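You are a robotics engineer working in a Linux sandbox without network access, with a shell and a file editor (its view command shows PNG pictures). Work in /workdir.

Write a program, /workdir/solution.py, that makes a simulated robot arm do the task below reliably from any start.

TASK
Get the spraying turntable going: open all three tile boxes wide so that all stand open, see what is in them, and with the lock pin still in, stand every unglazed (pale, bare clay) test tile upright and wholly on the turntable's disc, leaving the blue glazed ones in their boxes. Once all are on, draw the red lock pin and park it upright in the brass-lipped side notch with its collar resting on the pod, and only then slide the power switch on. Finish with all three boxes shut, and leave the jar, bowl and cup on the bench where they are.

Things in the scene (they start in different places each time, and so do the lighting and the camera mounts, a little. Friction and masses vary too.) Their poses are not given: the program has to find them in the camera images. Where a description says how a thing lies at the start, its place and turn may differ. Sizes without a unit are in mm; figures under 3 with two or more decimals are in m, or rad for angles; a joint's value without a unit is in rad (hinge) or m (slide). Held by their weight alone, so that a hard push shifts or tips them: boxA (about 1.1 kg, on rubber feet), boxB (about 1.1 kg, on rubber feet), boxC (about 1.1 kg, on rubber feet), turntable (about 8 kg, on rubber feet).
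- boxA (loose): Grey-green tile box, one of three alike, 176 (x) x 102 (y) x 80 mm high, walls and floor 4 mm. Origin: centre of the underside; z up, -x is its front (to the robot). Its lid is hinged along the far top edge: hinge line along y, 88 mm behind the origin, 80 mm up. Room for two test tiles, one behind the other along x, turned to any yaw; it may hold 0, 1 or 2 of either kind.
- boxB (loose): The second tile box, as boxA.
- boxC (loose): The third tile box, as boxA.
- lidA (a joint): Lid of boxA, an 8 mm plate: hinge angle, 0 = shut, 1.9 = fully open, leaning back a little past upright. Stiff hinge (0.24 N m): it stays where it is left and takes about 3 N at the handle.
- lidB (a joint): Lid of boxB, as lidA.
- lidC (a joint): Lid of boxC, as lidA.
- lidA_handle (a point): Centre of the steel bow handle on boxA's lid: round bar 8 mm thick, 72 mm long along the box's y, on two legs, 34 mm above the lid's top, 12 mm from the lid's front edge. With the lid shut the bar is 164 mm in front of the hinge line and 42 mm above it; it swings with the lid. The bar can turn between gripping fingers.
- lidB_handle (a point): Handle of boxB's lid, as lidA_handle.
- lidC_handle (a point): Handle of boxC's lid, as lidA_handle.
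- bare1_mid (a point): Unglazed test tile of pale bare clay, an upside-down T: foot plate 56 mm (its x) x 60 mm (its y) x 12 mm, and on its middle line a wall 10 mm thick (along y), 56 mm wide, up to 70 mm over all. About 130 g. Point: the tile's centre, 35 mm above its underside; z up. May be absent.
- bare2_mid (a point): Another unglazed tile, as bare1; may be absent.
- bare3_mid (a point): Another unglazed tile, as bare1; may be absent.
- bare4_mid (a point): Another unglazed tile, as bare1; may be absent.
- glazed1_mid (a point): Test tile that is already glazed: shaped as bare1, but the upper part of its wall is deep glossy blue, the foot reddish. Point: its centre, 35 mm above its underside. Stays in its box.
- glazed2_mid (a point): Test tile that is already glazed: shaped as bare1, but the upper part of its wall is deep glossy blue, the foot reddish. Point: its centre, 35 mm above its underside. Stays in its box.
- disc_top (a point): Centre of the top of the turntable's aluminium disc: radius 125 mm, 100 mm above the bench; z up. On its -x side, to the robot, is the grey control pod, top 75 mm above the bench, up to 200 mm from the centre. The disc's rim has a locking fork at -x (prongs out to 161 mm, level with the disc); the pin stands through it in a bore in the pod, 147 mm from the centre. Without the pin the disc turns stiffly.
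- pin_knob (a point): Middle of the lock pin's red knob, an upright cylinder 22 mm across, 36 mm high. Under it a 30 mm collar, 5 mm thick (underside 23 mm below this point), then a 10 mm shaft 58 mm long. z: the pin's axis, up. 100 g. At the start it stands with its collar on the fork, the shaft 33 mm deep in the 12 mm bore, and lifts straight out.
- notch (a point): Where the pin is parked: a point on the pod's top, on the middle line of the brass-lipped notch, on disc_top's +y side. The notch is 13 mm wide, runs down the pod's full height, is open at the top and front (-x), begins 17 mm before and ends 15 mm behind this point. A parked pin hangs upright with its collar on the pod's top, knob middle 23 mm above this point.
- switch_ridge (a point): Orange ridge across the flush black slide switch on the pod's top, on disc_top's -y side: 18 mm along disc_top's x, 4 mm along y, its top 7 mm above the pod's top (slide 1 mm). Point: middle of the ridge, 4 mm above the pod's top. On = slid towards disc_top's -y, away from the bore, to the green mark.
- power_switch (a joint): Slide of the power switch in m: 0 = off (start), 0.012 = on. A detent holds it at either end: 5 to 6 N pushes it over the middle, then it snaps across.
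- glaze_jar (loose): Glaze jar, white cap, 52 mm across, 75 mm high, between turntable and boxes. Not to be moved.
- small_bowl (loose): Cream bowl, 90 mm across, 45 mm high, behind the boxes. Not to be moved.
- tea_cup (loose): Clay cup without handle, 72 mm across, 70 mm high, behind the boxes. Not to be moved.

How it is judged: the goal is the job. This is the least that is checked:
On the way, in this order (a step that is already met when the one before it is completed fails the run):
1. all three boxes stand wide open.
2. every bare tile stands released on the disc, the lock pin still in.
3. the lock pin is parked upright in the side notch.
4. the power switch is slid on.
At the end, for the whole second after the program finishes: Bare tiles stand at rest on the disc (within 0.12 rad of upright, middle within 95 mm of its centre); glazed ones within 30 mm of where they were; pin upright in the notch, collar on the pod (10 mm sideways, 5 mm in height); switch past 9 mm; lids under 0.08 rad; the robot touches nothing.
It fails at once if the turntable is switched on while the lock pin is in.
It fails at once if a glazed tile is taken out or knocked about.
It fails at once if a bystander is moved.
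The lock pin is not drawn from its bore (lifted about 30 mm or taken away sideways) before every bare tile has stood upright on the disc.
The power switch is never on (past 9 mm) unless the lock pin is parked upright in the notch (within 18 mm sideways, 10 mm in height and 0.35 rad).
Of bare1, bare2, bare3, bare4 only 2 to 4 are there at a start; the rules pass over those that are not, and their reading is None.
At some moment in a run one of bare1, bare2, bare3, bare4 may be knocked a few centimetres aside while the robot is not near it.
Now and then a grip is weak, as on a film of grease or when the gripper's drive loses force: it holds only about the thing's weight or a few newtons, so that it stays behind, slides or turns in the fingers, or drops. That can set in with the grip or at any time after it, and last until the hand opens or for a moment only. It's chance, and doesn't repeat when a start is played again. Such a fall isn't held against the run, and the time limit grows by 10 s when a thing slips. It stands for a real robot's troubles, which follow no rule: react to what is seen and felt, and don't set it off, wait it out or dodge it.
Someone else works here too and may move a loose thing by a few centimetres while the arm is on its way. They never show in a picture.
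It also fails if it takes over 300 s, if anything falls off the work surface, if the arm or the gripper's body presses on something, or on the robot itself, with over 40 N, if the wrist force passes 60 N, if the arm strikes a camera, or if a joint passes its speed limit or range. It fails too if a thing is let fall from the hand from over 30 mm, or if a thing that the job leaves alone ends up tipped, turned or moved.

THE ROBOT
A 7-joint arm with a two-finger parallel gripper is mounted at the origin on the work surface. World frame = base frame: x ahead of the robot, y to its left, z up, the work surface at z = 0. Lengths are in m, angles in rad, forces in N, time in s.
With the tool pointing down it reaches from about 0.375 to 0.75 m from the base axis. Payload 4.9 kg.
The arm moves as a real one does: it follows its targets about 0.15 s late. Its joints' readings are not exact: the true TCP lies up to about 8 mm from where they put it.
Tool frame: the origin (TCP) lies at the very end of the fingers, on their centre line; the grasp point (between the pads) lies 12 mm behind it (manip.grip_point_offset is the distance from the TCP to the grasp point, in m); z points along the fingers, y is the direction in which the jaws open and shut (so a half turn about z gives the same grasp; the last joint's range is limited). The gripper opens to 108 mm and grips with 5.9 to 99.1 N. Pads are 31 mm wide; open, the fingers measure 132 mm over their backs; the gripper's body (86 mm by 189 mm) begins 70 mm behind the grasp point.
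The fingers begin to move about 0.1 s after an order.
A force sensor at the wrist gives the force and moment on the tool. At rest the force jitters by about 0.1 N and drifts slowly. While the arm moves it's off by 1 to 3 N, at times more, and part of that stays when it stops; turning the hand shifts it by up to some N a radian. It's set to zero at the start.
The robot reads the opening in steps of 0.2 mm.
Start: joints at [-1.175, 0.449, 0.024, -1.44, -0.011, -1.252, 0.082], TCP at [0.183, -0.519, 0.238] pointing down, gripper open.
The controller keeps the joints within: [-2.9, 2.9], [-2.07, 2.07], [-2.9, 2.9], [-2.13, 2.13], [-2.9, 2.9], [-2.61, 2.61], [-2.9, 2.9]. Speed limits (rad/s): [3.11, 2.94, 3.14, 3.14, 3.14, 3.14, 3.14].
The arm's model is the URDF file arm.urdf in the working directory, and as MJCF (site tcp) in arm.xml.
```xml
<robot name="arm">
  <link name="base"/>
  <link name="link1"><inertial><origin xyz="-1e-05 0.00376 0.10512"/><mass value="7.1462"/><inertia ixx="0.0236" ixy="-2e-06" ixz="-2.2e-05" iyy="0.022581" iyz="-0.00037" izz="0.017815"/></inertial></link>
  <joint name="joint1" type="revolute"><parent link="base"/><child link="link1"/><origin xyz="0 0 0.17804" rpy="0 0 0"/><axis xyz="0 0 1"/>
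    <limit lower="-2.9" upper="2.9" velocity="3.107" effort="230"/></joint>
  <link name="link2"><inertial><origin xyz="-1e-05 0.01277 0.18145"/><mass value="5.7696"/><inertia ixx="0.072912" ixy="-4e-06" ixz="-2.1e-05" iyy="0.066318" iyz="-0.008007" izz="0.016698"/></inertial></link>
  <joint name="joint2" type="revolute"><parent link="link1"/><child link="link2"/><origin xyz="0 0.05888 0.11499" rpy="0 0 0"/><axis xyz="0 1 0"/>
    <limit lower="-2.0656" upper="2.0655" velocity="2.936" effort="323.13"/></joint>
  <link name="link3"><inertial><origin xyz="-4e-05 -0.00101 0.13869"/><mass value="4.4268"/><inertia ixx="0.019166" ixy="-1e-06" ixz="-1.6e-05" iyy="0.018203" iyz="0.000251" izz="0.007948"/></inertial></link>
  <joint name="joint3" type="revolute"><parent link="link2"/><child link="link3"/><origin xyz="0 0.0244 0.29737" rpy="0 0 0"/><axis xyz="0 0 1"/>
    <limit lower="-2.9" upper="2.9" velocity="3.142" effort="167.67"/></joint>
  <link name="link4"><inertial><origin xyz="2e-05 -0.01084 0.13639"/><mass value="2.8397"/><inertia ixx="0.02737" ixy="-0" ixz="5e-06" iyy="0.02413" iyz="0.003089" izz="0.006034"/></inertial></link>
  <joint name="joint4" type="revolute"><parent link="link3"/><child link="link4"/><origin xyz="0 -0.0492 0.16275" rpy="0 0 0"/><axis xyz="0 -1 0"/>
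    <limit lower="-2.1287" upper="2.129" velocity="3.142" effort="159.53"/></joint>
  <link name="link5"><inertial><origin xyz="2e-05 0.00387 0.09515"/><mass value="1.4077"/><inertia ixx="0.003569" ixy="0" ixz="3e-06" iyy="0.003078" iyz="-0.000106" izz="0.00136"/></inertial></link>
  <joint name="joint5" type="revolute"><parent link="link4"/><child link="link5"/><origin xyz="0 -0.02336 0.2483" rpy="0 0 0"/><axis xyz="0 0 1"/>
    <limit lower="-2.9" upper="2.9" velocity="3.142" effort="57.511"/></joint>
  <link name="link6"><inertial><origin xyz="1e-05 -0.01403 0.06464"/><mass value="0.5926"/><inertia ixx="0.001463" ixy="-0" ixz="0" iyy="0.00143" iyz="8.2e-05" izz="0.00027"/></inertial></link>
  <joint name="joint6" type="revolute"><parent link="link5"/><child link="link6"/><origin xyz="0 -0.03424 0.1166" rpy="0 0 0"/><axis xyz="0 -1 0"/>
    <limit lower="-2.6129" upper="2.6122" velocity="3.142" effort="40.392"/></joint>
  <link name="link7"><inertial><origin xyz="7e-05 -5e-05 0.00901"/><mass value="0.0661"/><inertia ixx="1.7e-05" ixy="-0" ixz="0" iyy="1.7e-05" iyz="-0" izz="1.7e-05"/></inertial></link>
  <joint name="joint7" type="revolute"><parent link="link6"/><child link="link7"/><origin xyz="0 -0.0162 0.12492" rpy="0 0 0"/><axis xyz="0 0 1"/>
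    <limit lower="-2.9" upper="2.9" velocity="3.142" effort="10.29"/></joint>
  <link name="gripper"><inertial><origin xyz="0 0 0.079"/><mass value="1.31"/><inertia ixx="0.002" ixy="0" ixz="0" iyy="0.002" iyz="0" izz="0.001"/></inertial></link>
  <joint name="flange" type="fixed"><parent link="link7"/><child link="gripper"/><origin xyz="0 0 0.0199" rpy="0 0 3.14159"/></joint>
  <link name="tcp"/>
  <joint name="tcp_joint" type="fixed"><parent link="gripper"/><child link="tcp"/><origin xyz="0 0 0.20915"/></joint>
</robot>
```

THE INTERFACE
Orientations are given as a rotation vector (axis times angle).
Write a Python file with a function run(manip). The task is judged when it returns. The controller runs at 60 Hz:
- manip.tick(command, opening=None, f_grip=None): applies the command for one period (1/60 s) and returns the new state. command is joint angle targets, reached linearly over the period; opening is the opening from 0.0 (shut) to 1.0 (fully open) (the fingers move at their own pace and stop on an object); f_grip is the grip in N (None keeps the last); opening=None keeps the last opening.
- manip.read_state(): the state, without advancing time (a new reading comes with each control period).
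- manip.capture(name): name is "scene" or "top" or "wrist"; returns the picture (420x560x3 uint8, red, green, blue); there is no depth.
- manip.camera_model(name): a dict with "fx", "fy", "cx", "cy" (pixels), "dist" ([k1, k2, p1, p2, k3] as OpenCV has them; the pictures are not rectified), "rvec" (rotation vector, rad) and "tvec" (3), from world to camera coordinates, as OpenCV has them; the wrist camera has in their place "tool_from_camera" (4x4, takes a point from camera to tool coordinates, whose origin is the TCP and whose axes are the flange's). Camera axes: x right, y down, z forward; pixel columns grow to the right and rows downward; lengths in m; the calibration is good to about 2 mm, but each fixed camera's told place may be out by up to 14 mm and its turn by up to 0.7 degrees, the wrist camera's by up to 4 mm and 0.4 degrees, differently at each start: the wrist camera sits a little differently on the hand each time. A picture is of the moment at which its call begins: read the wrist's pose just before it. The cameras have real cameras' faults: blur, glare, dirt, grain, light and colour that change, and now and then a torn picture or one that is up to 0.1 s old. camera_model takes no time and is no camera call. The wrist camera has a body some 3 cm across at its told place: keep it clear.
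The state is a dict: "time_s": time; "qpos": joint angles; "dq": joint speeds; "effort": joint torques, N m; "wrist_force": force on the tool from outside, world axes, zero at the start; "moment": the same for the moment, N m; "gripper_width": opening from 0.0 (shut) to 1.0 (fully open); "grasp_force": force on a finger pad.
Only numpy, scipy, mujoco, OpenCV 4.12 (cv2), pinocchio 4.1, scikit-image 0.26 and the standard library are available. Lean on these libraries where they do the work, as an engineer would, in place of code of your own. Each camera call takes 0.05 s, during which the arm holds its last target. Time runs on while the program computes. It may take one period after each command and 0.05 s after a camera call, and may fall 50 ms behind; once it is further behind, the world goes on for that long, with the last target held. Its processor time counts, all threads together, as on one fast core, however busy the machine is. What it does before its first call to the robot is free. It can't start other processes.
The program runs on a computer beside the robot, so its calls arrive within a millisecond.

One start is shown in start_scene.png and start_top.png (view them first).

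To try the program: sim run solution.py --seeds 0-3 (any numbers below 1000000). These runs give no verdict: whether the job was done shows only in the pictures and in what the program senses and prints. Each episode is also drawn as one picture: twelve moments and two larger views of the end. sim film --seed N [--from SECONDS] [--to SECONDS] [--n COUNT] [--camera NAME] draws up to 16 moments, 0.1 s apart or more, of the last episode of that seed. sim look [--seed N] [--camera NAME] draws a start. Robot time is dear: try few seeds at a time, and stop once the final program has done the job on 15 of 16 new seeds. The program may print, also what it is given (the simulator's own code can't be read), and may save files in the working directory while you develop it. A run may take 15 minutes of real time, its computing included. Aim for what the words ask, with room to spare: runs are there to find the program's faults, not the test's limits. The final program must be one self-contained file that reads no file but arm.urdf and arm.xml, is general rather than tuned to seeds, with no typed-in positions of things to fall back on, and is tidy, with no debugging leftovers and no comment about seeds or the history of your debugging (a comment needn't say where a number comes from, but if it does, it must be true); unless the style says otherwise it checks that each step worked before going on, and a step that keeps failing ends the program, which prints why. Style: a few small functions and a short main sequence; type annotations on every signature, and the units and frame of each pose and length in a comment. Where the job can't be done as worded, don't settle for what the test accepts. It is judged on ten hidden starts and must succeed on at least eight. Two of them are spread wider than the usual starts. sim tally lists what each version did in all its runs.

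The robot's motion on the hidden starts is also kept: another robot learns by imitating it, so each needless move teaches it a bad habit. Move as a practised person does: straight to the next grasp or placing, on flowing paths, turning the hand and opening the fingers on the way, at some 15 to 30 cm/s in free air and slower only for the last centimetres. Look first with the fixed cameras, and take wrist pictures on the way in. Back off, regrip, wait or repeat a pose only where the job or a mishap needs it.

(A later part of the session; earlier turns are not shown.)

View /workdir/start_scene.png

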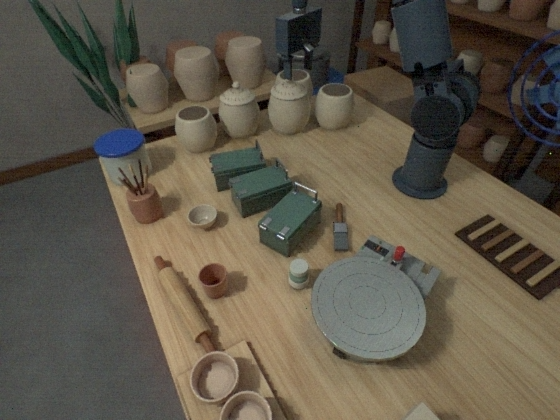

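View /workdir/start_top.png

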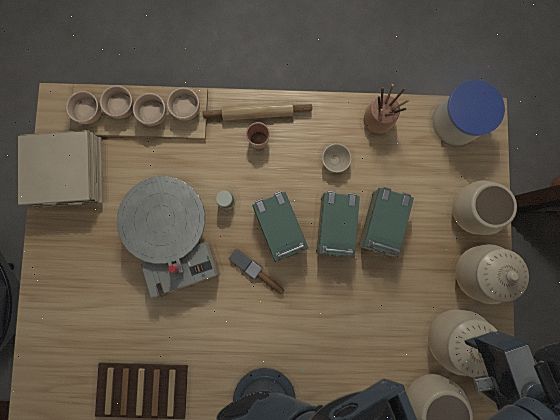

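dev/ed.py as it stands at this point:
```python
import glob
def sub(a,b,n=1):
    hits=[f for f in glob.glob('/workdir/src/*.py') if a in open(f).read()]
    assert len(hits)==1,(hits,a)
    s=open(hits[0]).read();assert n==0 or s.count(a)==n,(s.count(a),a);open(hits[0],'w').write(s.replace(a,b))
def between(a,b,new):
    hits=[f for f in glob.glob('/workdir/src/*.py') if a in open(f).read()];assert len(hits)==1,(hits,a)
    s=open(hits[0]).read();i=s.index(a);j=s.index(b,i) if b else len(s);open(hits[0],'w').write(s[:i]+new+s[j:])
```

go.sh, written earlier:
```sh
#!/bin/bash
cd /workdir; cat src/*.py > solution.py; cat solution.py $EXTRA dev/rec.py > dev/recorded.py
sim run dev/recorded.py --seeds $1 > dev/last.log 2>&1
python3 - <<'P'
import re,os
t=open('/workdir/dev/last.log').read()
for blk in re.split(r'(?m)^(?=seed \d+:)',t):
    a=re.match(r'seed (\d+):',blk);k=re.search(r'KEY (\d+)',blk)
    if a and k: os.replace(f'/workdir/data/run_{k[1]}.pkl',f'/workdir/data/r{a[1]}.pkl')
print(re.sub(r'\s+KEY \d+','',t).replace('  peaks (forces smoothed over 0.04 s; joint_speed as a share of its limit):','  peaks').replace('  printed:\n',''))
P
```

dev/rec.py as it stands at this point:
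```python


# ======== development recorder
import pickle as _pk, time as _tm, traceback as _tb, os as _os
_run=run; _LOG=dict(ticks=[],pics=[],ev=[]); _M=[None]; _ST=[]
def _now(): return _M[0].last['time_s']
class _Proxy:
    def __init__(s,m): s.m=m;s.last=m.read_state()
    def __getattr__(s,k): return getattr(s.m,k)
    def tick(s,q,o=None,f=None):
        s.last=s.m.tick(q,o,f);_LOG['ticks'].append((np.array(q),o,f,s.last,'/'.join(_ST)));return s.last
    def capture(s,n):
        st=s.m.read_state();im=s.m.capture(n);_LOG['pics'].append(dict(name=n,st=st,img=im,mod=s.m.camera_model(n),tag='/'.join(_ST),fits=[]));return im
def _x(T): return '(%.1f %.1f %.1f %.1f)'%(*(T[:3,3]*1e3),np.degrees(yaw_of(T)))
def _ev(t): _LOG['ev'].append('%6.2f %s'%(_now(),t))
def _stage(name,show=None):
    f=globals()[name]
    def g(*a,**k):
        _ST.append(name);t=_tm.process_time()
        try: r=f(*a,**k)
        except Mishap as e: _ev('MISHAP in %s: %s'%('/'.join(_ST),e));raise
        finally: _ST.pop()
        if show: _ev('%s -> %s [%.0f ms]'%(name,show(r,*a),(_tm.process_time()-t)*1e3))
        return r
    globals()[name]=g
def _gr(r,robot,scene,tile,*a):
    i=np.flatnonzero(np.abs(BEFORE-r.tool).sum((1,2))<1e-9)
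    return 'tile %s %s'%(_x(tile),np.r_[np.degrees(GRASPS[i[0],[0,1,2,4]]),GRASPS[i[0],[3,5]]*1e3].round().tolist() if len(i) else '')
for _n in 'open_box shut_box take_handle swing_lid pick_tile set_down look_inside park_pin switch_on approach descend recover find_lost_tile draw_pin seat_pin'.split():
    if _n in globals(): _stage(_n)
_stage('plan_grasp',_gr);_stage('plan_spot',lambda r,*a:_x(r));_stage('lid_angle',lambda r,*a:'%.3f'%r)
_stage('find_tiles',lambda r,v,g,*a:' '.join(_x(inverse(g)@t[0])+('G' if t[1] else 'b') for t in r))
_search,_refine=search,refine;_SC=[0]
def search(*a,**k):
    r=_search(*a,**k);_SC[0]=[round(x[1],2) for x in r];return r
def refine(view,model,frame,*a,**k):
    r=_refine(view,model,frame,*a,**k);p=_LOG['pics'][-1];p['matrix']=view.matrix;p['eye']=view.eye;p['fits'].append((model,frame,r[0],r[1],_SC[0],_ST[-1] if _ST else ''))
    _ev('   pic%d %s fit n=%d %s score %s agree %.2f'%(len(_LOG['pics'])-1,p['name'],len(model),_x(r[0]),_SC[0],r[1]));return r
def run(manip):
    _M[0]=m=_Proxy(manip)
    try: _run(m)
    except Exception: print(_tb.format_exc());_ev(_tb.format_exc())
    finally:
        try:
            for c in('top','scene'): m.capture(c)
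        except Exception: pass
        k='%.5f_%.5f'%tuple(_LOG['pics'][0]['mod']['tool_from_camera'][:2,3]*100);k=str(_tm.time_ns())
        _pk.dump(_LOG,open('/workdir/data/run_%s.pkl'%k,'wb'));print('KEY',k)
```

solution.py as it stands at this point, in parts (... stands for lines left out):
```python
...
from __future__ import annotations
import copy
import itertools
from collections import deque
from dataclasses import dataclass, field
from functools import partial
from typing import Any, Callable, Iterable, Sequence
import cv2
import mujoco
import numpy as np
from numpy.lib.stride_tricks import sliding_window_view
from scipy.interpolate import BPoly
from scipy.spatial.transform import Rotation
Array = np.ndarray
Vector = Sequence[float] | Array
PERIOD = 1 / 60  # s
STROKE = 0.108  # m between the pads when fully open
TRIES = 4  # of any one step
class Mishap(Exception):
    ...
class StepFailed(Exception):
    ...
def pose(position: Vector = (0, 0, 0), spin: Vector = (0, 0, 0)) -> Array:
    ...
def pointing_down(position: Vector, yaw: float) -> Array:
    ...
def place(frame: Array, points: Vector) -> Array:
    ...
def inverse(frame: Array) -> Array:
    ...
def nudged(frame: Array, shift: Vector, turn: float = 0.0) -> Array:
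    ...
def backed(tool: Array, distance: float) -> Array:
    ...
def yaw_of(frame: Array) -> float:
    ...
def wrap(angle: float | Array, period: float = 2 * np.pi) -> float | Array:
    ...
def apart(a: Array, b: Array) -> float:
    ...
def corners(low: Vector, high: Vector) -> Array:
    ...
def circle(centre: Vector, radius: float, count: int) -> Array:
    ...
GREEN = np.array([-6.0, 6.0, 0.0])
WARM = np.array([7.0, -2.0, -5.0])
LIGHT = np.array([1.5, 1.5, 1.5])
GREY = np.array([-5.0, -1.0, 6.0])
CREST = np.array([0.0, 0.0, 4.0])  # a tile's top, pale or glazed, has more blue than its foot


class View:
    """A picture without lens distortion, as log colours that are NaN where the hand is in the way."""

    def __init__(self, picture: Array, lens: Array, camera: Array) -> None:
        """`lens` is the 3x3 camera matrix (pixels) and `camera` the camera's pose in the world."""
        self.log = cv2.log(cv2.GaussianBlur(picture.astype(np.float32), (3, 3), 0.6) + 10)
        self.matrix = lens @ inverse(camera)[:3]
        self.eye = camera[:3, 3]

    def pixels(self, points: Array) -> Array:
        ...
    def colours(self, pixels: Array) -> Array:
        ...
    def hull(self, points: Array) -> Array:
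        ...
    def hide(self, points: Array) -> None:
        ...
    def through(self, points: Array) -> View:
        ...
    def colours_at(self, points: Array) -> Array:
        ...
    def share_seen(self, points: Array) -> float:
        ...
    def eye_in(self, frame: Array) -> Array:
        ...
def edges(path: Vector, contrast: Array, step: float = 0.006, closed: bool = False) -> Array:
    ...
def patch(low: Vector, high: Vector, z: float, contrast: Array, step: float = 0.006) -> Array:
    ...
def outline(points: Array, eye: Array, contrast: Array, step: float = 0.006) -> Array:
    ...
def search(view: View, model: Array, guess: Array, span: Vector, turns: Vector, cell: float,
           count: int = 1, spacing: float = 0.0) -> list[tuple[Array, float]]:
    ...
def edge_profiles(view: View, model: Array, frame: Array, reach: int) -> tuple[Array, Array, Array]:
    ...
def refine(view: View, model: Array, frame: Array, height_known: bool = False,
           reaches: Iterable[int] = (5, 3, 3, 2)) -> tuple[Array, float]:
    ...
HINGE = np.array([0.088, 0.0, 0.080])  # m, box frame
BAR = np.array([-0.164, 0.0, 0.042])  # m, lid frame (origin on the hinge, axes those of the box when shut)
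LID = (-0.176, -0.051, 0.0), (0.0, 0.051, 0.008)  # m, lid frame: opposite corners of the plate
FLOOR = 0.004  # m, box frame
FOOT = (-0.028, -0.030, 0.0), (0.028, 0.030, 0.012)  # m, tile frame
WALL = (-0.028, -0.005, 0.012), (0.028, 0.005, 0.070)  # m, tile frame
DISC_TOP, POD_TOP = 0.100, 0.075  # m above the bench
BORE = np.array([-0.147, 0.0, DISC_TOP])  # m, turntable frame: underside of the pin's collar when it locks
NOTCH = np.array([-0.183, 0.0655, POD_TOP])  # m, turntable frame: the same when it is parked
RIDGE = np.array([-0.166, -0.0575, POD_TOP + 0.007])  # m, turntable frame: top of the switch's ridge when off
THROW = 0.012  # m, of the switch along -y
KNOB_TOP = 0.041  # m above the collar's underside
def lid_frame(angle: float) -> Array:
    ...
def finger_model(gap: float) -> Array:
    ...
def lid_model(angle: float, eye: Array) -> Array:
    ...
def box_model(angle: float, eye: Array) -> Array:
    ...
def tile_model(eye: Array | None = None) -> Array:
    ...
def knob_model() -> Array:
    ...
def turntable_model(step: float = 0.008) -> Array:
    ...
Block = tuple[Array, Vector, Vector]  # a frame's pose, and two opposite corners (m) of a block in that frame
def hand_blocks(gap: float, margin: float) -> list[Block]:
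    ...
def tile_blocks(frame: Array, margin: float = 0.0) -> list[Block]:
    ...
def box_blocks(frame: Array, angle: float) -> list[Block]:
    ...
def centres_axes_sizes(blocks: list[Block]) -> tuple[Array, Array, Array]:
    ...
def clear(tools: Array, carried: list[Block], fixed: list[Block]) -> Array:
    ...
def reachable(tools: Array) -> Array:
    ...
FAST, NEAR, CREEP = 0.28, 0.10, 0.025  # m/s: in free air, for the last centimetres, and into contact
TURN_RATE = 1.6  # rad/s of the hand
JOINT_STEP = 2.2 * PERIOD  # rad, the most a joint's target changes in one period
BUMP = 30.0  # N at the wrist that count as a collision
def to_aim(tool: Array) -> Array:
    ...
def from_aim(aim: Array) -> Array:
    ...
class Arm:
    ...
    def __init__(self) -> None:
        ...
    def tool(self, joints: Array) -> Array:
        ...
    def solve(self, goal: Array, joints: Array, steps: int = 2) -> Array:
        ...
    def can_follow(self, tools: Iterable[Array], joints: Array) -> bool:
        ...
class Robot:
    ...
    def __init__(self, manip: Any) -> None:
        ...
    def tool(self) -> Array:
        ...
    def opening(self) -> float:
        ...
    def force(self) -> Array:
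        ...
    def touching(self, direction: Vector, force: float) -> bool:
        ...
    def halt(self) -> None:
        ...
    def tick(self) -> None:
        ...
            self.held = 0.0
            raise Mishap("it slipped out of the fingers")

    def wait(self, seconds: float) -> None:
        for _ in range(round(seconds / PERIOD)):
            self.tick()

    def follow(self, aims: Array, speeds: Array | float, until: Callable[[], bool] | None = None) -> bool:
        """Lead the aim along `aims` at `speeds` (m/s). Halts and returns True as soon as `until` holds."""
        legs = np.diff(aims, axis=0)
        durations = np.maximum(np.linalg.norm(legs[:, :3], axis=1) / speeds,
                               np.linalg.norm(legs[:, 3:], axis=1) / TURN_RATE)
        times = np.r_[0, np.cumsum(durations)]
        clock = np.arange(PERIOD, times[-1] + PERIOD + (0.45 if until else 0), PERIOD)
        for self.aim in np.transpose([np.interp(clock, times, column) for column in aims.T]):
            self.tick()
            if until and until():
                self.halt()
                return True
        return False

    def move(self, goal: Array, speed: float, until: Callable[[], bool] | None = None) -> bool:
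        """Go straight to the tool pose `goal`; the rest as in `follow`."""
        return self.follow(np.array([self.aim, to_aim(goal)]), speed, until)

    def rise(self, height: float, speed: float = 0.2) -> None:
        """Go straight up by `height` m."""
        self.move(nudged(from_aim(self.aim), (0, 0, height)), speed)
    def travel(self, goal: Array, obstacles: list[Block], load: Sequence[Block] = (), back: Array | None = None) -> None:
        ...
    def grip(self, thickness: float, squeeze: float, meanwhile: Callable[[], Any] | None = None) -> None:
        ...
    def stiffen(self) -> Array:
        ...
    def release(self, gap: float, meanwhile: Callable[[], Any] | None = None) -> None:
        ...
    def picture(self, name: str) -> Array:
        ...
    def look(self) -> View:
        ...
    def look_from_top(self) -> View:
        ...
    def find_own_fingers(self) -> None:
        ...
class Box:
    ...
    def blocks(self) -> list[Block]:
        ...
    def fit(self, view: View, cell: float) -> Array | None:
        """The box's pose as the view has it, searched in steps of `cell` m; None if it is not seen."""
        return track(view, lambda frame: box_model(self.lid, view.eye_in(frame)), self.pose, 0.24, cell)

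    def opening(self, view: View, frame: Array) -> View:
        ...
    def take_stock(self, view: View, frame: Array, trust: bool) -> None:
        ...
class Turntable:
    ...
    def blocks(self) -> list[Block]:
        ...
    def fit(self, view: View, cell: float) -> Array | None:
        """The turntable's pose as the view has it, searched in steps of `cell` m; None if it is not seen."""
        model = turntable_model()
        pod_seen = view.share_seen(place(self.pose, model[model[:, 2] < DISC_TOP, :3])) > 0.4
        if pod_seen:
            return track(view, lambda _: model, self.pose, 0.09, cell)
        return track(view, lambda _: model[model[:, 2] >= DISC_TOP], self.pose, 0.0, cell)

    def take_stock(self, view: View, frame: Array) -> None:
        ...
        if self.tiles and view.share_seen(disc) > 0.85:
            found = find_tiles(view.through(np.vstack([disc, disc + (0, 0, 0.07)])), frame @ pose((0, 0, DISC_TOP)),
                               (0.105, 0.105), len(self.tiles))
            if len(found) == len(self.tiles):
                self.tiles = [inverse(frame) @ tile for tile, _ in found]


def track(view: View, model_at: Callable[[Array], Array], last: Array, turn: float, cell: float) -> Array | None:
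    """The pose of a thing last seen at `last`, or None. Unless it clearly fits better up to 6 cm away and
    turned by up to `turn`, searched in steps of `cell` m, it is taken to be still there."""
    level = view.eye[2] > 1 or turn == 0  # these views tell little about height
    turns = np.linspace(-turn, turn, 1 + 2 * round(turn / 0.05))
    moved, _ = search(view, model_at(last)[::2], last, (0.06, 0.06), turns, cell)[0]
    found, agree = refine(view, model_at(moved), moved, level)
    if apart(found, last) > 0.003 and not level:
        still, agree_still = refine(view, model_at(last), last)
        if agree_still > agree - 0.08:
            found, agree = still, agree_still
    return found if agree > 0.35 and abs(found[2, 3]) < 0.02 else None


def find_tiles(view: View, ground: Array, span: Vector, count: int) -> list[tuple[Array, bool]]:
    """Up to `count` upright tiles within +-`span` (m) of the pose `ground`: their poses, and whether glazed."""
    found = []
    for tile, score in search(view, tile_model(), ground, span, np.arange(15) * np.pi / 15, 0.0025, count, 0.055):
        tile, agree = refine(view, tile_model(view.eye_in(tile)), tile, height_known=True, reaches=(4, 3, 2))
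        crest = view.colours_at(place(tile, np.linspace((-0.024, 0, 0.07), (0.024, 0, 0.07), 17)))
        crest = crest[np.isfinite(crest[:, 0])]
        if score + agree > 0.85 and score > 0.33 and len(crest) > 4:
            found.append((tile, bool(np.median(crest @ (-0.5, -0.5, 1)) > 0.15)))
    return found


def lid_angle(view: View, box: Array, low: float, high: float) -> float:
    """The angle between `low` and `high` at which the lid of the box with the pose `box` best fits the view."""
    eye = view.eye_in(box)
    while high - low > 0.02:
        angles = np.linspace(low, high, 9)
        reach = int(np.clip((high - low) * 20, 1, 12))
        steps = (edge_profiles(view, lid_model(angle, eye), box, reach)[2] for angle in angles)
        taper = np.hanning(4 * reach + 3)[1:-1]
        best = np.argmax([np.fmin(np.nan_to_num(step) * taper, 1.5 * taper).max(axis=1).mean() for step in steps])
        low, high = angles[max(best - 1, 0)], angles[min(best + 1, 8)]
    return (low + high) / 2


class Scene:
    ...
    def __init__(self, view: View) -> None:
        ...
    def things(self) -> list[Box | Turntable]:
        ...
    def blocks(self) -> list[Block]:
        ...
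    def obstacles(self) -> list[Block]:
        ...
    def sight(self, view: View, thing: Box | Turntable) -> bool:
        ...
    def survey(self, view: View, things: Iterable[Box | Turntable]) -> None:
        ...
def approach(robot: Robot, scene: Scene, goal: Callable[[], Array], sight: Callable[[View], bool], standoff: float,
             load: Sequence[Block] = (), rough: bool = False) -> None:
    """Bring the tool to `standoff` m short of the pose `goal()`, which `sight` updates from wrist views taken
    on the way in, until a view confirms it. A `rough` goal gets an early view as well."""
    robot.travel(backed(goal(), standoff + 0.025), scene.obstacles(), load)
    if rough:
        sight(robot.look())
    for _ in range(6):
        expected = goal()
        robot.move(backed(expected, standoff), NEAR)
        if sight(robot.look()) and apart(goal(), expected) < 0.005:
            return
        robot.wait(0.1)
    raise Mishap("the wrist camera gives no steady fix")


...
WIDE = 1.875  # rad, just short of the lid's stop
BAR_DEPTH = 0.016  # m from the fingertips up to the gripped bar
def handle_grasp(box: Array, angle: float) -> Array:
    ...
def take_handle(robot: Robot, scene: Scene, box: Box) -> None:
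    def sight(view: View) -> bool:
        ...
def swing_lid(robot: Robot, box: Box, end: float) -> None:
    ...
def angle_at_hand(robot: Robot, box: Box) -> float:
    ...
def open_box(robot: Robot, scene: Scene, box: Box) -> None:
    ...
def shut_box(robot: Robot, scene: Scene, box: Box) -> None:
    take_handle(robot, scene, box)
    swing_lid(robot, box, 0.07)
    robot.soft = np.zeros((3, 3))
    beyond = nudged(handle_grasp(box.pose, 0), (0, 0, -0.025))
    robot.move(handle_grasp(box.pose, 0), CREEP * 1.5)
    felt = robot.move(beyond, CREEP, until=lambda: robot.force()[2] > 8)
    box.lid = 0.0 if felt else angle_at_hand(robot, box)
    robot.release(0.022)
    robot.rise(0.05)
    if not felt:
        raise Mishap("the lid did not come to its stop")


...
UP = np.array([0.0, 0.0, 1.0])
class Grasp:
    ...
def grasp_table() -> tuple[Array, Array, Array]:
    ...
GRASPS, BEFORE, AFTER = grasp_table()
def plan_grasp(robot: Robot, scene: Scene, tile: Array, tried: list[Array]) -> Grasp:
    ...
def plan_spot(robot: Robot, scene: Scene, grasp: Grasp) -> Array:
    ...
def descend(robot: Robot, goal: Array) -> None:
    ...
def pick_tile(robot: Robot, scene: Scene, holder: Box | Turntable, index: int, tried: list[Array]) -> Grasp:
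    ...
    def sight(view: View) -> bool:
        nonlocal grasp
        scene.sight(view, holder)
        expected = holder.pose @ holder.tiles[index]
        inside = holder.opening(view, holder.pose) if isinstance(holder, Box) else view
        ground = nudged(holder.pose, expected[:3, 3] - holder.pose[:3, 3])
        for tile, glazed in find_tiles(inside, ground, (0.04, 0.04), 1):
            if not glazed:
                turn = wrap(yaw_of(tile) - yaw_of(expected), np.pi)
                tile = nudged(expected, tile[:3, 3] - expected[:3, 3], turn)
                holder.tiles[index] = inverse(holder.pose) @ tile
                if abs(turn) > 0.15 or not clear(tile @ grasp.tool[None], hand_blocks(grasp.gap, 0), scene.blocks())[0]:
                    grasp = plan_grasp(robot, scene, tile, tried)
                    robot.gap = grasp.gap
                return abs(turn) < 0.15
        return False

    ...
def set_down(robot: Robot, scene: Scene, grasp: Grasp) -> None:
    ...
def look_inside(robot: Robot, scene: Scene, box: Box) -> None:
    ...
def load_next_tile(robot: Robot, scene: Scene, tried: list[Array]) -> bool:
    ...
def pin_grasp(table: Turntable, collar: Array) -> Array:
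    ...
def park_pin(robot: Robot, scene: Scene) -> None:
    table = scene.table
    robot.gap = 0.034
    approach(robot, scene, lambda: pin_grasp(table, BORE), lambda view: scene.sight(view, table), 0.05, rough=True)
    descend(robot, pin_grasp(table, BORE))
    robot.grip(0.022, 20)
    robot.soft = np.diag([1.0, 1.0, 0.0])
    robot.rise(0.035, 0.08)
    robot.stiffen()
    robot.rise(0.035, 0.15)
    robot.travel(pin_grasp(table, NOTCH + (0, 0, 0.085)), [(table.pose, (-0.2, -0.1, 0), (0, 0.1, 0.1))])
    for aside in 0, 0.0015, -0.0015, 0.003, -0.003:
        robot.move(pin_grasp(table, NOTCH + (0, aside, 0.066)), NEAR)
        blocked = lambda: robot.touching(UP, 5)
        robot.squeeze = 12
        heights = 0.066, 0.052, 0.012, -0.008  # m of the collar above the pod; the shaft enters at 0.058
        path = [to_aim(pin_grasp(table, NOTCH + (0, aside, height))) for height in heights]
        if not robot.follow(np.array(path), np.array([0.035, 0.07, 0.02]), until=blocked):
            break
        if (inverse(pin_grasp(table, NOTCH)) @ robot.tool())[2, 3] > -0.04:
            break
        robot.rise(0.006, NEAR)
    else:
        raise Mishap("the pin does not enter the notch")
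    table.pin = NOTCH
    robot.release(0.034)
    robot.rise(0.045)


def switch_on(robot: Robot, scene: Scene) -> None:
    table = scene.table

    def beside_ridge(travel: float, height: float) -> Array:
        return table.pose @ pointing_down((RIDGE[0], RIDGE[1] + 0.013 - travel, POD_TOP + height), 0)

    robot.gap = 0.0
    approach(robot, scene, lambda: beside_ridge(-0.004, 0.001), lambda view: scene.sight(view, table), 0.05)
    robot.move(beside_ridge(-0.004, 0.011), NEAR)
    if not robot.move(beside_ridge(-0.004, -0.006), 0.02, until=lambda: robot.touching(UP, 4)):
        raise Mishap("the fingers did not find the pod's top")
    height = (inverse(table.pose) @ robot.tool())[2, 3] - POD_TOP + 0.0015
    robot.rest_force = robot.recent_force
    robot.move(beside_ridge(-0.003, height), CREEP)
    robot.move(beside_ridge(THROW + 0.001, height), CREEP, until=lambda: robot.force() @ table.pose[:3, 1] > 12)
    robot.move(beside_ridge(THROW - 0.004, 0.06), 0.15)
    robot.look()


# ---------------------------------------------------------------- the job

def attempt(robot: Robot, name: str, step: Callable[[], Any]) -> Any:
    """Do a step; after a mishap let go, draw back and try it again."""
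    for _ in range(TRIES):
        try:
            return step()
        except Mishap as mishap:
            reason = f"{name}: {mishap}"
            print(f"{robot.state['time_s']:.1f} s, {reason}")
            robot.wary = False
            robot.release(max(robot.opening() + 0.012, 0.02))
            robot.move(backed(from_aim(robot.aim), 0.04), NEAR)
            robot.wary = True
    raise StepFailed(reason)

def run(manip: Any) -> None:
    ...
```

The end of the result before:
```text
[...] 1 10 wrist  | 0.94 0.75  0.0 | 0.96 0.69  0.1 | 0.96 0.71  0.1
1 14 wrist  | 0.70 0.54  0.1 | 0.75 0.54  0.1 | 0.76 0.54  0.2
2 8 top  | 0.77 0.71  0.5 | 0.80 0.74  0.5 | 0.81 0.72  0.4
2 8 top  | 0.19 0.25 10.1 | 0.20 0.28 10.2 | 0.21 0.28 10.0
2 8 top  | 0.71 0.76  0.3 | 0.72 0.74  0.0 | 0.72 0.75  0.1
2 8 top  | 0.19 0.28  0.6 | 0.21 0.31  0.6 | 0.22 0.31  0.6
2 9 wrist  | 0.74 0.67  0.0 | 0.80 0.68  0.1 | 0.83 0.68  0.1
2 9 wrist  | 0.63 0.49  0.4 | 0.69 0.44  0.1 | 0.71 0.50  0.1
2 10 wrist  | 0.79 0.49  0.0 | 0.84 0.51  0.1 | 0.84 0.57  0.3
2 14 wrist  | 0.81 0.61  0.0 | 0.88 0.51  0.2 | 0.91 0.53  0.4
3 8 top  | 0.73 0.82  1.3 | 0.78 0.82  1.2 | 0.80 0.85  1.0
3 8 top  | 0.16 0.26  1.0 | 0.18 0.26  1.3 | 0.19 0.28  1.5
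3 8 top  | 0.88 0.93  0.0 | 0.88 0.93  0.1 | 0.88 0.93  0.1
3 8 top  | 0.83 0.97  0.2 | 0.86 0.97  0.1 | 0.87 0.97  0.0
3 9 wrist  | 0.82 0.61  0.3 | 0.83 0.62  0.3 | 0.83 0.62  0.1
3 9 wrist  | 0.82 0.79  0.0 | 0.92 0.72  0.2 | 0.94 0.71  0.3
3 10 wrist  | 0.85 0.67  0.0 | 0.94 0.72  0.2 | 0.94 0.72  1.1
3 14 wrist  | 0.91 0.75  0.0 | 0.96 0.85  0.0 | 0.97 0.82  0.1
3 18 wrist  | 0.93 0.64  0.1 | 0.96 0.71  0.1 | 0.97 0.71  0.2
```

```bash
cd /workdir/dev; python3 - <<'E'
from ed import *
sub('''        self.log = cv2.log(cv2.GaussianBlur(picture.astype(np.float32), (3, 3), 0.6) + 10)
''','''        self.log = cv2.GaussianBlur(cv2.LUT(picture, TONES), (3, 3), 0.6)
''')
sub('''

class View:''','''LEVELS = np.arange(256, dtype=np.float32)
TONES = 0.85 * np.log(LEVELS + 10) - 0.4 * np.log(280 - LEVELS)  # a logarithm that also spreads glare


class View:''')
between("def find_tiles(","def lid_angle",'''def find_tiles(view: View, ground: Array, span: Vector, count: int, least: float = 0.5) -> list[tuple[Array, bool]]:
    """Up to `count` upright tiles within +-`span` (m) of the pose `ground` that score over `least`: their poses,
    and whether they are glazed."""
    found = []
    for tile, score in search(view, tile_model(), ground, span, np.arange(15) * np.pi / 15, 0.0025, count, 0.055):
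        if score > least:
            tile, _ = refine(view, tile_model(view.eye_in(tile)), tile, height_known=True, reaches=(4, 3, 2))
            crest = view.colours_at(place(tile, np.linspace((-0.024, 0, 0.07), (0.024, 0, 0.07), 17)))
            blueness = np.ma.median(np.ma.masked_invalid(crest @ (-0.5, -0.5, 1)))
            found.append((tile, bool(blueness > 0.2)))
    return found


''')
sub('''        return track(view, lambda frame: box_model(self.lid, view.eye_in(frame)), self.pose, 0.24, cell)
''','''        return track(view, lambda frame: box_model(self.lid, view.eye_in(frame)), self.pose, 0.24, cell, self.lid > 1.3)
''')
sub("self.pose, 0.09, cell)","self.pose, 0.09, cell, False)");sub("self.pose, 0.0, cell)","self.pose, 0.0, cell, True)")
sub("turn: float, cell: float) -> Array | None:","turn: float, cell: float,\n          level: bool) -> Array | None:")
sub("    level = view.eye[2] > 1 or turn == 0  # these views tell little about height\n","    level = level or view.eye[2] > 1\n")
sub("    if apart(found, last) > 0.003 and not level:\n        still, agree_still = refine(view, model_at(last), last)","    if apart(found, last) > 0.003 and view.eye[2] < 1:\n        still, agree_still = refine(view, model_at(last), last, level)")
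sub("find_tiles(inside, ground, (0.04, 0.04), 1):","find_tiles(inside, ground, (0.04, 0.04), 1, 0.38):")
sub("load: Sequence[Block] = (), rough: bool = False) -> None:","rough: bool = False, tolerance: float = 0.005) -> None:")
sub("standoff + 0.025), scene.obstacles(), load)","standoff + 0.025), scene.obstacles())")
sub("apart(goal(), expected) < 0.005:","apart(goal(), expected) < tolerance:")
between("def switch_on(","# ---------------------------------------------------------------- the job",'''def switch_on(robot: Robot, scene: Scene) -> None:
    """Push the ridge across with the back of a shut finger."""
    table = scene.table

    def beside_ridge(travel: float, height: float) -> Array:
        """Tool pose that has moved the switch by `travel` m, the fingertips `height` m above the pod."""
        return table.pose @ pointing_down((RIDGE[0], RIDGE[1] + 0.013 - travel, POD_TOP + height), 0)

    def sight(view: View) -> bool:
        return scene.sight(view, table) and offset_seen(view, knob_model(), table.pose @ pose(NOTCH)) < 0.01

    robot.gap = 0.0
    approach(robot, scene, lambda: beside_ridge(-0.004, 0.0), sight, 0.055, tolerance=0.0025)
    height = 0.0035
    robot.move(beside_ridge(-0.004, 0.012), NEAR)
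    if robot.move(beside_ridge(-0.004, height), CREEP, until=lambda: robot.touching(UP, 4), linger=0.2):
        height = (inverse(table.pose) @ robot.tool())[2, 3] - POD_TOP + 0.002
        robot.move(beside_ridge(-0.004, height), CREEP)
    robot.rest_force = robot.recent_force
    robot.move(beside_ridge(THROW - 0.001, height), CREEP, until=lambda: robot.force() @ table.pose[:3, 1] > 12, linger=0.25)
    robot.move(beside_ridge(THROW - 0.008, 0.085), 0.16)
    for _ in range(2):
        view = robot.look()
        ridge = patch((-0.009, -0.002), (0.009, 0.002), 0, WARM / 2, 0.003)
        if scene.sight(view, table) and offset_seen(view, ridge, table.pose @ pose(RIDGE - (0, THROW, 0))) < 0.0028:
            return
    raise Mishap("the switch is not on")


''')
sub('''def lid_angle(''','''def offset_seen(view: View, model: Array, expected: Array) -> float:
    """How far (m) from the pose `expected` the view shows a small thing; infinite if it is nowhere near."""
    found, score = search(view, model, expected, (0.016, 0.016), [0], 0.001)[0]
    return apart(found, expected) if score > 0.35 else np.inf


def lid_angle(''')
sub("until: Callable[[], bool] | None = None) -> bool:\n        \"\"\"Lead","until: Callable[[], bool] | None = None,\n               linger: float = 0.45) -> bool:\n        \"\"\"Lead")
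sub("(0.45 if until else 0)","(linger if until else 0)")
sub("until: Callable[[], bool] | None = None) -> bool:\n        \"\"\"Go","until: Callable[[], bool] | None = None, linger: float = 0.45) -> bool:\n        \"\"\"Go")
sub("to_aim(goal)]), speed, until)","to_aim(goal)]), speed, until, linger)")
sub('''    robot.move(handle_grasp(box.pose, 0), CREEP * 1.5)
    felt = robot.move(beyond, CREEP, until=lambda: robot.force()[2] > 8)
''','''    robot.move(handle_grasp(box.pose, 0.03), CREEP * 1.5)
    felt = robot.move(beyond, 0.018, until=lambda: robot.force()[2] > 7)
''')
sub("np.array([0.035, 0.07, 0.02])","np.array([0.03, 0.07, 0.016])")
sub("heights = 0.066, 0.052, 0.012, -0.008","heights = 0.066, 0.054, 0.008, -0.008")
E
cd ..; sed -i "s/^_stage('plan_grasp'/_stage('offset_seen',lambda r,*a:'%.4f %s'%(r,_SC[0]));_stage('plan_grasp'/" dev/rec.py; dev/go.sh 4-11
```

```text
seed 4: ran (62.58 s, 0.23 s of it while the program computed)
  peaks {'wrist_N': 23.63, 'joint_speed': 0.45}
    30.4 s, loading a tile: it slipped out of the fingers
    Done: 1 tiles are on the disc.
seed 5: ran (53.9 s, 0.25 s of it while the program computed)
  peaks {'wrist_N': 20.16, 'joint_speed': 0.64}
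    46.0 s, switching on: the wrist camera gives no steady fix
    47.9 s, switching on: the wrist camera gives no steady fix
    49.9 s, switching on: the wrist camera gives no steady fix
    51.8 s, switching on: the wrist camera gives no steady fix
    Stopped, because a step keeps failing. switching on: the wrist camera gives no steady fix
seed 6: ran (81.75 s, 0.33 s of it while the program computed)
  peaks {'wrist_N': 23.89, 'joint_speed': 0.59}; upsets: ['bare1 knocked at 22.0 s']
    Done: 4 tiles are on the disc.
seed 7: ran (71.78 s, 0.28 s of it while the program computed)
  peaks {'wrist_N': 22.29, 'joint_speed': 0.5}; upsets: ['bare2 knocked at 33.3 s']
    58.9 s, switching on: the switch is not on
    62.5 s, switching on: the switch is not on
    66.0 s, switching on: the switch is not on
    69.6 s, switching on: the switch is not on
    Stopped, because a step keeps failing. switching on: the switch is not on
seed 8: ran (72.49 s, 0.41 s of it while the program computed)
  peaks {'wrist_N': 20.94, 'joint_speed': 0.5}; upsets: ['bare4 knocked at 17.2 s']
    59.5 s, switching on: the switch is not on
    63.1 s, switching on: the switch is not on
    66.7 s, switching on: the switch is not on
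    70.3 s, switching on: the switch is not on
    Stopped, because a step keeps failing. switching on: the switch is not on
seed 9: ran (63.99 s, 0.28 s of it while the program computed)
  peaks {'wrist_N': 24.57, 'joint_speed': 0.5}; upsets: ['bare3 knocked at 43.5 s']
    Done: 2 tiles are on the disc.
seed 10: ran (72.29 s, 0.14 s of it while the program computed)
  peaks {'wrist_N': 23.76, 'joint_speed': 0.51}; upsets: ['bare2 knocked at 17.9 s']
    Done: 3 tiles are on the disc.
seed 11: ran (74.52 s, 0.27 s of it while the program computed)
  peaks {'wrist_N': 21.81, 'joint_speed': 0.42}; upsets: ['bare3 knocked at 25.6 s']
    61.6 s, switching on: the switch is not on
    65.2 s, switching on: the switch is not on
    68.8 s, switching on: the switch is not on
    72.4 s, switching on: the switch is not on
    Stopped, because a step keeps failing. switching on: the switch is not on
seed 4 drawn, picture: /workdir/pics/film_47_4.png
seed 5 drawn, picture: /workdir/pics/film_47_5.png
seed 6 drawn, picture: /workdir/pics/film_47_6.png
seed 7 drawn, picture: /workdir/pics/film_47_7.png
seed 8 drawn, picture: /workdir/pics/film_47_8.png
seed 9 drawn, picture: /workdir/pics/film_47_9.png
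seed 10 drawn, picture: /workdir/pics/film_47_10.png
seed 11 drawn, picture: /workdir/pics/film_47_11.png
8 run
```

```bash
cd /workdir; python3 dev/show.py 4 ev 24 34; python3 dev/show.py 4 tk 28.4 30.6 4; python3 dev/show.py 5 ev 44 46.1;  for s in 6 7 8 9 10 11; do echo $s; python3 dev/show.py $s ev | grep -B1 offset_seen | head -7; done; sim film --seed 4 --from 30.4 --to 33 --n 12 --camera scene
```

```text
 24.00    pic12 wrist fit n=42 (520.5 290.4 -1.2 27.2) score [0.59] agree 0.57
 24.00    pic12 wrist fit n=42 (522.6 287.7 -1.2 27.1) score [0.59] agree 0.50
 25.27    pic13 top fit n=171 (507.6 -323.4 -0.9 -27.0) score [0.62] agree 0.75
 25.27    pic13 top fit n=72 (544.5 -340.3 3.1 -31.5) score [0.79, 0.57] agree 0.85
 25.27    pic13 top fit n=72 (470.7 -303.4 3.1 -2.5) score [0.79, 0.57] agree 0.78
 25.27 find_tiles -> (40.5 1.7 -0.0 -4.4)G (-42.0 1.0 0.0 24.5)b [8 ms]
 25.27    pic13 top fit n=171 (543.7 -175.9 -0.7 -12.3) score [0.6] agree 0.71
 25.27 find_tiles ->  [4 ms]
 25.27    pic13 top fit n=172 (550.2 6.6 0.0 6.2) score [0.6] agree 0.72
 25.27    pic13 top fit n=72 (589.4 10.7 4.0 148.2) score [0.8, 0.24] agree 0.85
 25.27 find_tiles -> (39.5 -0.1 -0.0 142.1)G [8 ms]
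 25.67 plan_grasp -> tile (484.6 -303.1 3.1 -2.0) [0.0, 0.0, 0.0, 0.0, 32.0, 32.0] [7 ms]
 28.45    pic14 wrist fit n=172 (522.9 -322.8 -0.9 -26.2) score [0.34] agree 0.31
 28.45    pic14 wrist fit n=72 (483.3 -303.4 3.1 -1.4) score [0.86] agree 0.83
 28.45 find_tiles -> (-1.0 -0.8 -0.0 25.1)b [8 ms]
 29.63    pic15 top fit n=146 (522.7 285.7 -1.2 27.0) score [0.91] agree 0.78
 29.63    pic15 top fit n=72 (537.0 327.5 98.8 26.4) score [0.78] agree 0.86
 29.63 find_tiles -> (31.7 30.7 -0.0 -0.6)b [24 ms]
 30.38 plan_spot -> (-35.0 35.0 100.0 0.0) [2 ms]
 30.40 MISHAP in set_down: it slipped out of the fingers
 33.07    pic16 wrist fit n=146 (522.4 291.8 2.2 28.3) score [0.62] agree 0.78
 33.07    pic16 wrist fit n=146 (522.5 291.8 2.2 28.3) score [0.62] agree 0.79
 33.33    pic17 wrist fit n=146 (523.1 291.3 2.9 28.2) score [0.59] agree 0.79
28.40 [ 484.6 -302.7  117.3] [ 484.1 -296.8  130.8] F [ 0.6 -1.   0.6] w32.0/32 g0.0 pick_tile/approach
28.52 [ 484.6 -303.1  111. ] [ 484.9 -301.6  120.3] F [ 0.4 -0.8 -0.6] w32.0/32 g0.0 pick_tile/descend
28.58 [ 484.5 -303.1  104.6] [ 484.7 -302.   115.3] F [ 0.   0.3 -0.2] w32.0/32 g0.0 pick_tile/descend
28.65 [ 484.3 -303.2   98.3] [ 485.  -302.3  110.9] F [ 0.3 -0.4  1. ] w32.0/32 g0.0 pick_tile/descend
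28.72 [ 484.  -303.2   92.4] [ 485.3 -302.5  105.7] F [ 0.4 -1.   0.6] w32.0/32 g0.0 pick_tile/descend
28.78 [ 483.7 -303.3   86.9] [ 485.  -302.6   99.7] F [ 0.8  0.2 -0.2] w32.0/32 g0.0 pick_tile/descend
28.85 [ 483.4 -303.3   81.5] [ 484.4 -302.7   93.5] F [ 0.6  0.1 -0.5] w32.0/32 g0.0 pick_tile/descend
28.92 [ 483.3 -303.4   76.2] [ 484.  -302.8   87.7] F [0.7 0.5 0. ] w32.0/32 g0.0 pick_tile/descend
28.98 [ 483.3 -303.4   70.9] [ 483.6 -303.    82.2] F [ 0.3  0.3 -0.1] w32.0/32 g0.0 pick_tile/descend
29.05 [ 483.3 -303.4   65.5] [ 483.5 -303.2   76.9] F [0.5 0.  0.4] w32.0/32 g0.0 pick_tile/descend
29.12 [ 483.3 -303.4   60.2] [ 483.4 -303.3   71.6] F [ 0.5  0.  -0.3] w32.0/32 g0.0 pick_tile/descend
29.18 [ 483.3 -303.4   54.9] [ 483.4 -303.4   66.2] F [0.6 0.1 0.4] w32.0/32 g0.0 pick_tile/descend
29.25 [ 483.3 -303.4   49.7] [ 483.4 -303.4   60.9] F [-0.3 -0.7 -0.5] w32.0/32 g0.0 pick_tile
29.32 [ 483.3 -303.4   45.5] [ 483.3 -303.4   55.5] F [ 0.3 -1.   0.1] w32.0/32 g0.0 pick_tile
29.38 [ 483.3 -303.4   42.7] [ 483.3 -303.3   50.5] F [0.5 0.1 0.1] w32.0/32 g0.0 pick_tile
29.45 [ 483.3 -303.4   41.4] [ 483.1 -303.2   46.3] F [ 0.7  0.2 -0.1] w32.0/32 g0.0 pick_tile
29.52 [ 483.3 -303.4   41.1] [ 483.  -303.2   43.4] F [ 0.5 -0.6 -0.7] w32.0/0 g0.0 pick_tile
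29.58 [ 483.3 -303.4   41.1] [ 483.  -303.2   41.9] F [ 0.1 -0.3 -0.4] w30.5/0 g0.0 pick_tile
29.70 [ 483.3 -303.4   41.1] [ 483.3 -303.4   41.4] F [ 0.5 -0.2 -0.1] w17.6/0 g0.0 pick_tile
29.77 [ 483.3 -303.4   41.1] [ 483.4 -303.5   41.4] F [ 0.7 -0.6  0.8] w10.0/0 g9.1 pick_tile
29.83 [ 483.3 -303.4   41.1] [ 483.4 -303.5   41.3] F [ 0.4 -0.4  1.3] w10.0/0 g9.0 pick_tile
29.90 [ 483.3 -303.4   41.6] [ 483.4 -303.5   41.3] F [ 0.2 -0.4  2.4] w10.0/0 g9.0 pick_tile
29.97 [ 483.3 -303.4   43.5] [ 483.4 -303.5   41.3] F [ 0.3 -0.4  0.5] w10.0/0 g7.7 pick_tile
30.03 [ 483.3 -303.4   47.6] [ 483.3 -303.4   41.5] F [ 0.8 -0.9 -0.9] w10.0/0 g5.6 pick_tile
30.10 [ 483.3 -303.4   54.8] [ 482.5 -302.9   42.9] F [ 0.1 -0.3 -1.2] w10.0/0 g5.5 pick_tile
30.17 [ 483.3 -303.4   64.7] [ 482.  -302.6   46.8] F [ 0.3 -0.7 -1.3] w10.0/0 g5.5 pick_tile
30.23 [ 483.3 -303.4   76.7] [ 482.2 -302.7   53.9] F [ 0.9  0.3 -1.8] w10.0/0 g5.5 pick_tile
30.30 [ 483.3 -303.4   89.8] [ 482.6 -302.9   63.8] F [ 0.4  0.8 -1.3] w10.0/0 g5.5 pick_tile
30.37 [ 483.3 -303.4  103.1] [ 483.  -303.1   75.7] F [ 0.6  1.2 -1.7] w8.3/0 g0.0 pick_tile
30.43 [ 483.3 -303.3  116.2] [ 483.3 -303.3   88.6] F [ 1.1 -0.1 -0.9] w2.0/20 g0.0 
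30.50 [ 483.3 -303.1  127.9] [ 483.5 -303.5  101.9] F [ 0.7  0.4 -0.2] w0.5/20 g0.0 
30.57 [ 483.3 -302.8  136.3] [ 483.7 -303.5  114.8] F [ 0.8 -0.7  0.8] w4.9/20 g0.0 
 44.98    pic22 wrist fit n=146 (493.4 395.9 0.6 39.1) score [0.55] agree 0.72
 44.98 offset_seen -> inf [0.15] [0 ms]
 45.15    pic23 wrist fit n=146 (493.9 396.1 1.7 38.9) score [0.56] agree 0.77
 45.15 offset_seen -> inf [0.19] [0 ms]
 45.32    pic24 wrist fit n=146 (493.9 396.2 2.0 38.9) score [0.57] agree 0.75
 45.32 offset_seen -> inf [0.2] [0 ms]
 45.48    pic25 wrist fit n=146 (493.8 396.4 2.2 39.0) score [0.58] agree 0.76
 45.48 offset_seen -> inf [0.2] [4 ms]
 45.65    pic26 wrist fit n=146 (494.1 396.4 2.6 38.9) score [0.58] agree 0.76
 45.65 offset_seen -> inf [0.19] [0 ms]
 45.82    pic27 wrist fit n=146 (494.1 396.4 2.4 38.9) score [0.58] agree 0.77
 45.82 offset_seen -> inf [0.18] [4 ms]
 45.97 MISHAP in switch_on/approach: the wrist camera gives no steady fix
 45.97 MISHAP in switch_on: the wrist camera gives no steady fix
6
 58.23    pic28 wrist fit n=146 (514.9 405.1 3.1 37.6) score [0.54] agree 0.65
 58.23 offset_seen -> 0.0040 [0.86] [0 ms]
--
 60.62    pic29 wrist fit n=146 (514.2 406.6 9.8 38.0) score [0.39] agree 0.60
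 60.62 offset_seen -> inf [0.21] [0 ms]
--
 60.62    pic30 wrist fit n=146 (515.6 405.1 3.4 37.5) score [0.5] agree 0.66
7
 56.42    pic28 wrist fit n=146 (565.7 286.8 3.1 29.9) score [0.54] agree 0.66
 56.42 offset_seen -> 0.0041 [0.83] [0 ms]
 58.80    pic29 wrist fit n=146 (566.7 286.6 2.8 29.7) score [0.42] agree 0.63
 58.80 offset_seen -> 0.0030 [0.36] [0 ms]
 58.80    pic30 wrist fit n=146 (566.2 287.1 3.0 29.9) score [0.52] agree 0.64
 58.80 offset_seen -> 0.0041 [0.47] [0 ms]
--
8
 57.06    pic28 wrist fit n=146 (488.8 349.4 3.2 30.2) score [0.57] agree 0.64
 57.06 offset_seen -> 0.0036 [0.92] [0 ms]
 59.48    pic29 wrist fit n=146 (489.7 348.9 2.5 29.9) score [0.49] agree 0.60
 59.48 offset_seen -> inf [0.33] [0 ms]
 59.48    pic30 wrist fit n=146 (489.3 349.4 3.2 30.1) score [0.5] agree 0.62
 59.48 offset_seen -> 0.0032 [0.46] [0 ms]
--
9
 40.42    pic20 wrist fit n=146 (542.5 311.1 3.1 37.6) score [0.5] agree 0.62
 40.42 offset_seen -> 0.0041 [0.86] [0 ms]
 42.84    pic21 wrist fit n=146 (542.8 310.7 3.1 37.5) score [0.37] agree 0.66
 42.84 offset_seen -> inf [0.21] [0 ms]
 42.84    pic22 wrist fit n=146 (543.0 310.7 3.0 37.4) score [0.47] agree 0.69
 42.84 offset_seen -> 0.0014 [0.36] [4 ms]
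10
 48.79    pic24 wrist fit n=146 (562.7 276.3 3.6 41.0) score [0.57] agree 0.66
 48.79 offset_seen -> 0.0040 [0.94] [0 ms]
 51.17    pic25 wrist fit n=146 (562.6 276.6 4.2 41.3) score [0.5] agree 0.68
 51.17 offset_seen -> 0.0030 [0.43] [0 ms]
 51.17    pic26 wrist fit n=146 (563.6 276.1 4.4 40.8) score [0.51] agree 0.68
 51.17 offset_seen -> 0.0020 [0.5] [4 ms]
11
 59.12    pic28 wrist fit n=146 (502.1 411.4 1.1 40.3) score [0.55] agree 0.66
 59.12 offset_seen -> 0.0041 [0.87] [0 ms]
 61.53    pic29 wrist fit n=146 (502.7 412.1 2.2 40.2) score [0.5] agree 0.62
 61.53 offset_seen -> inf [0.29] [0 ms]
 61.53    pic30 wrist fit n=146 (502.5 412.2 2.6 40.3) score [0.51] agree 0.63
 61.53 offset_seen -> 0.0032 [0.44] [0 ms]
--
picture: /workdir/pics/part_0_4.png
```

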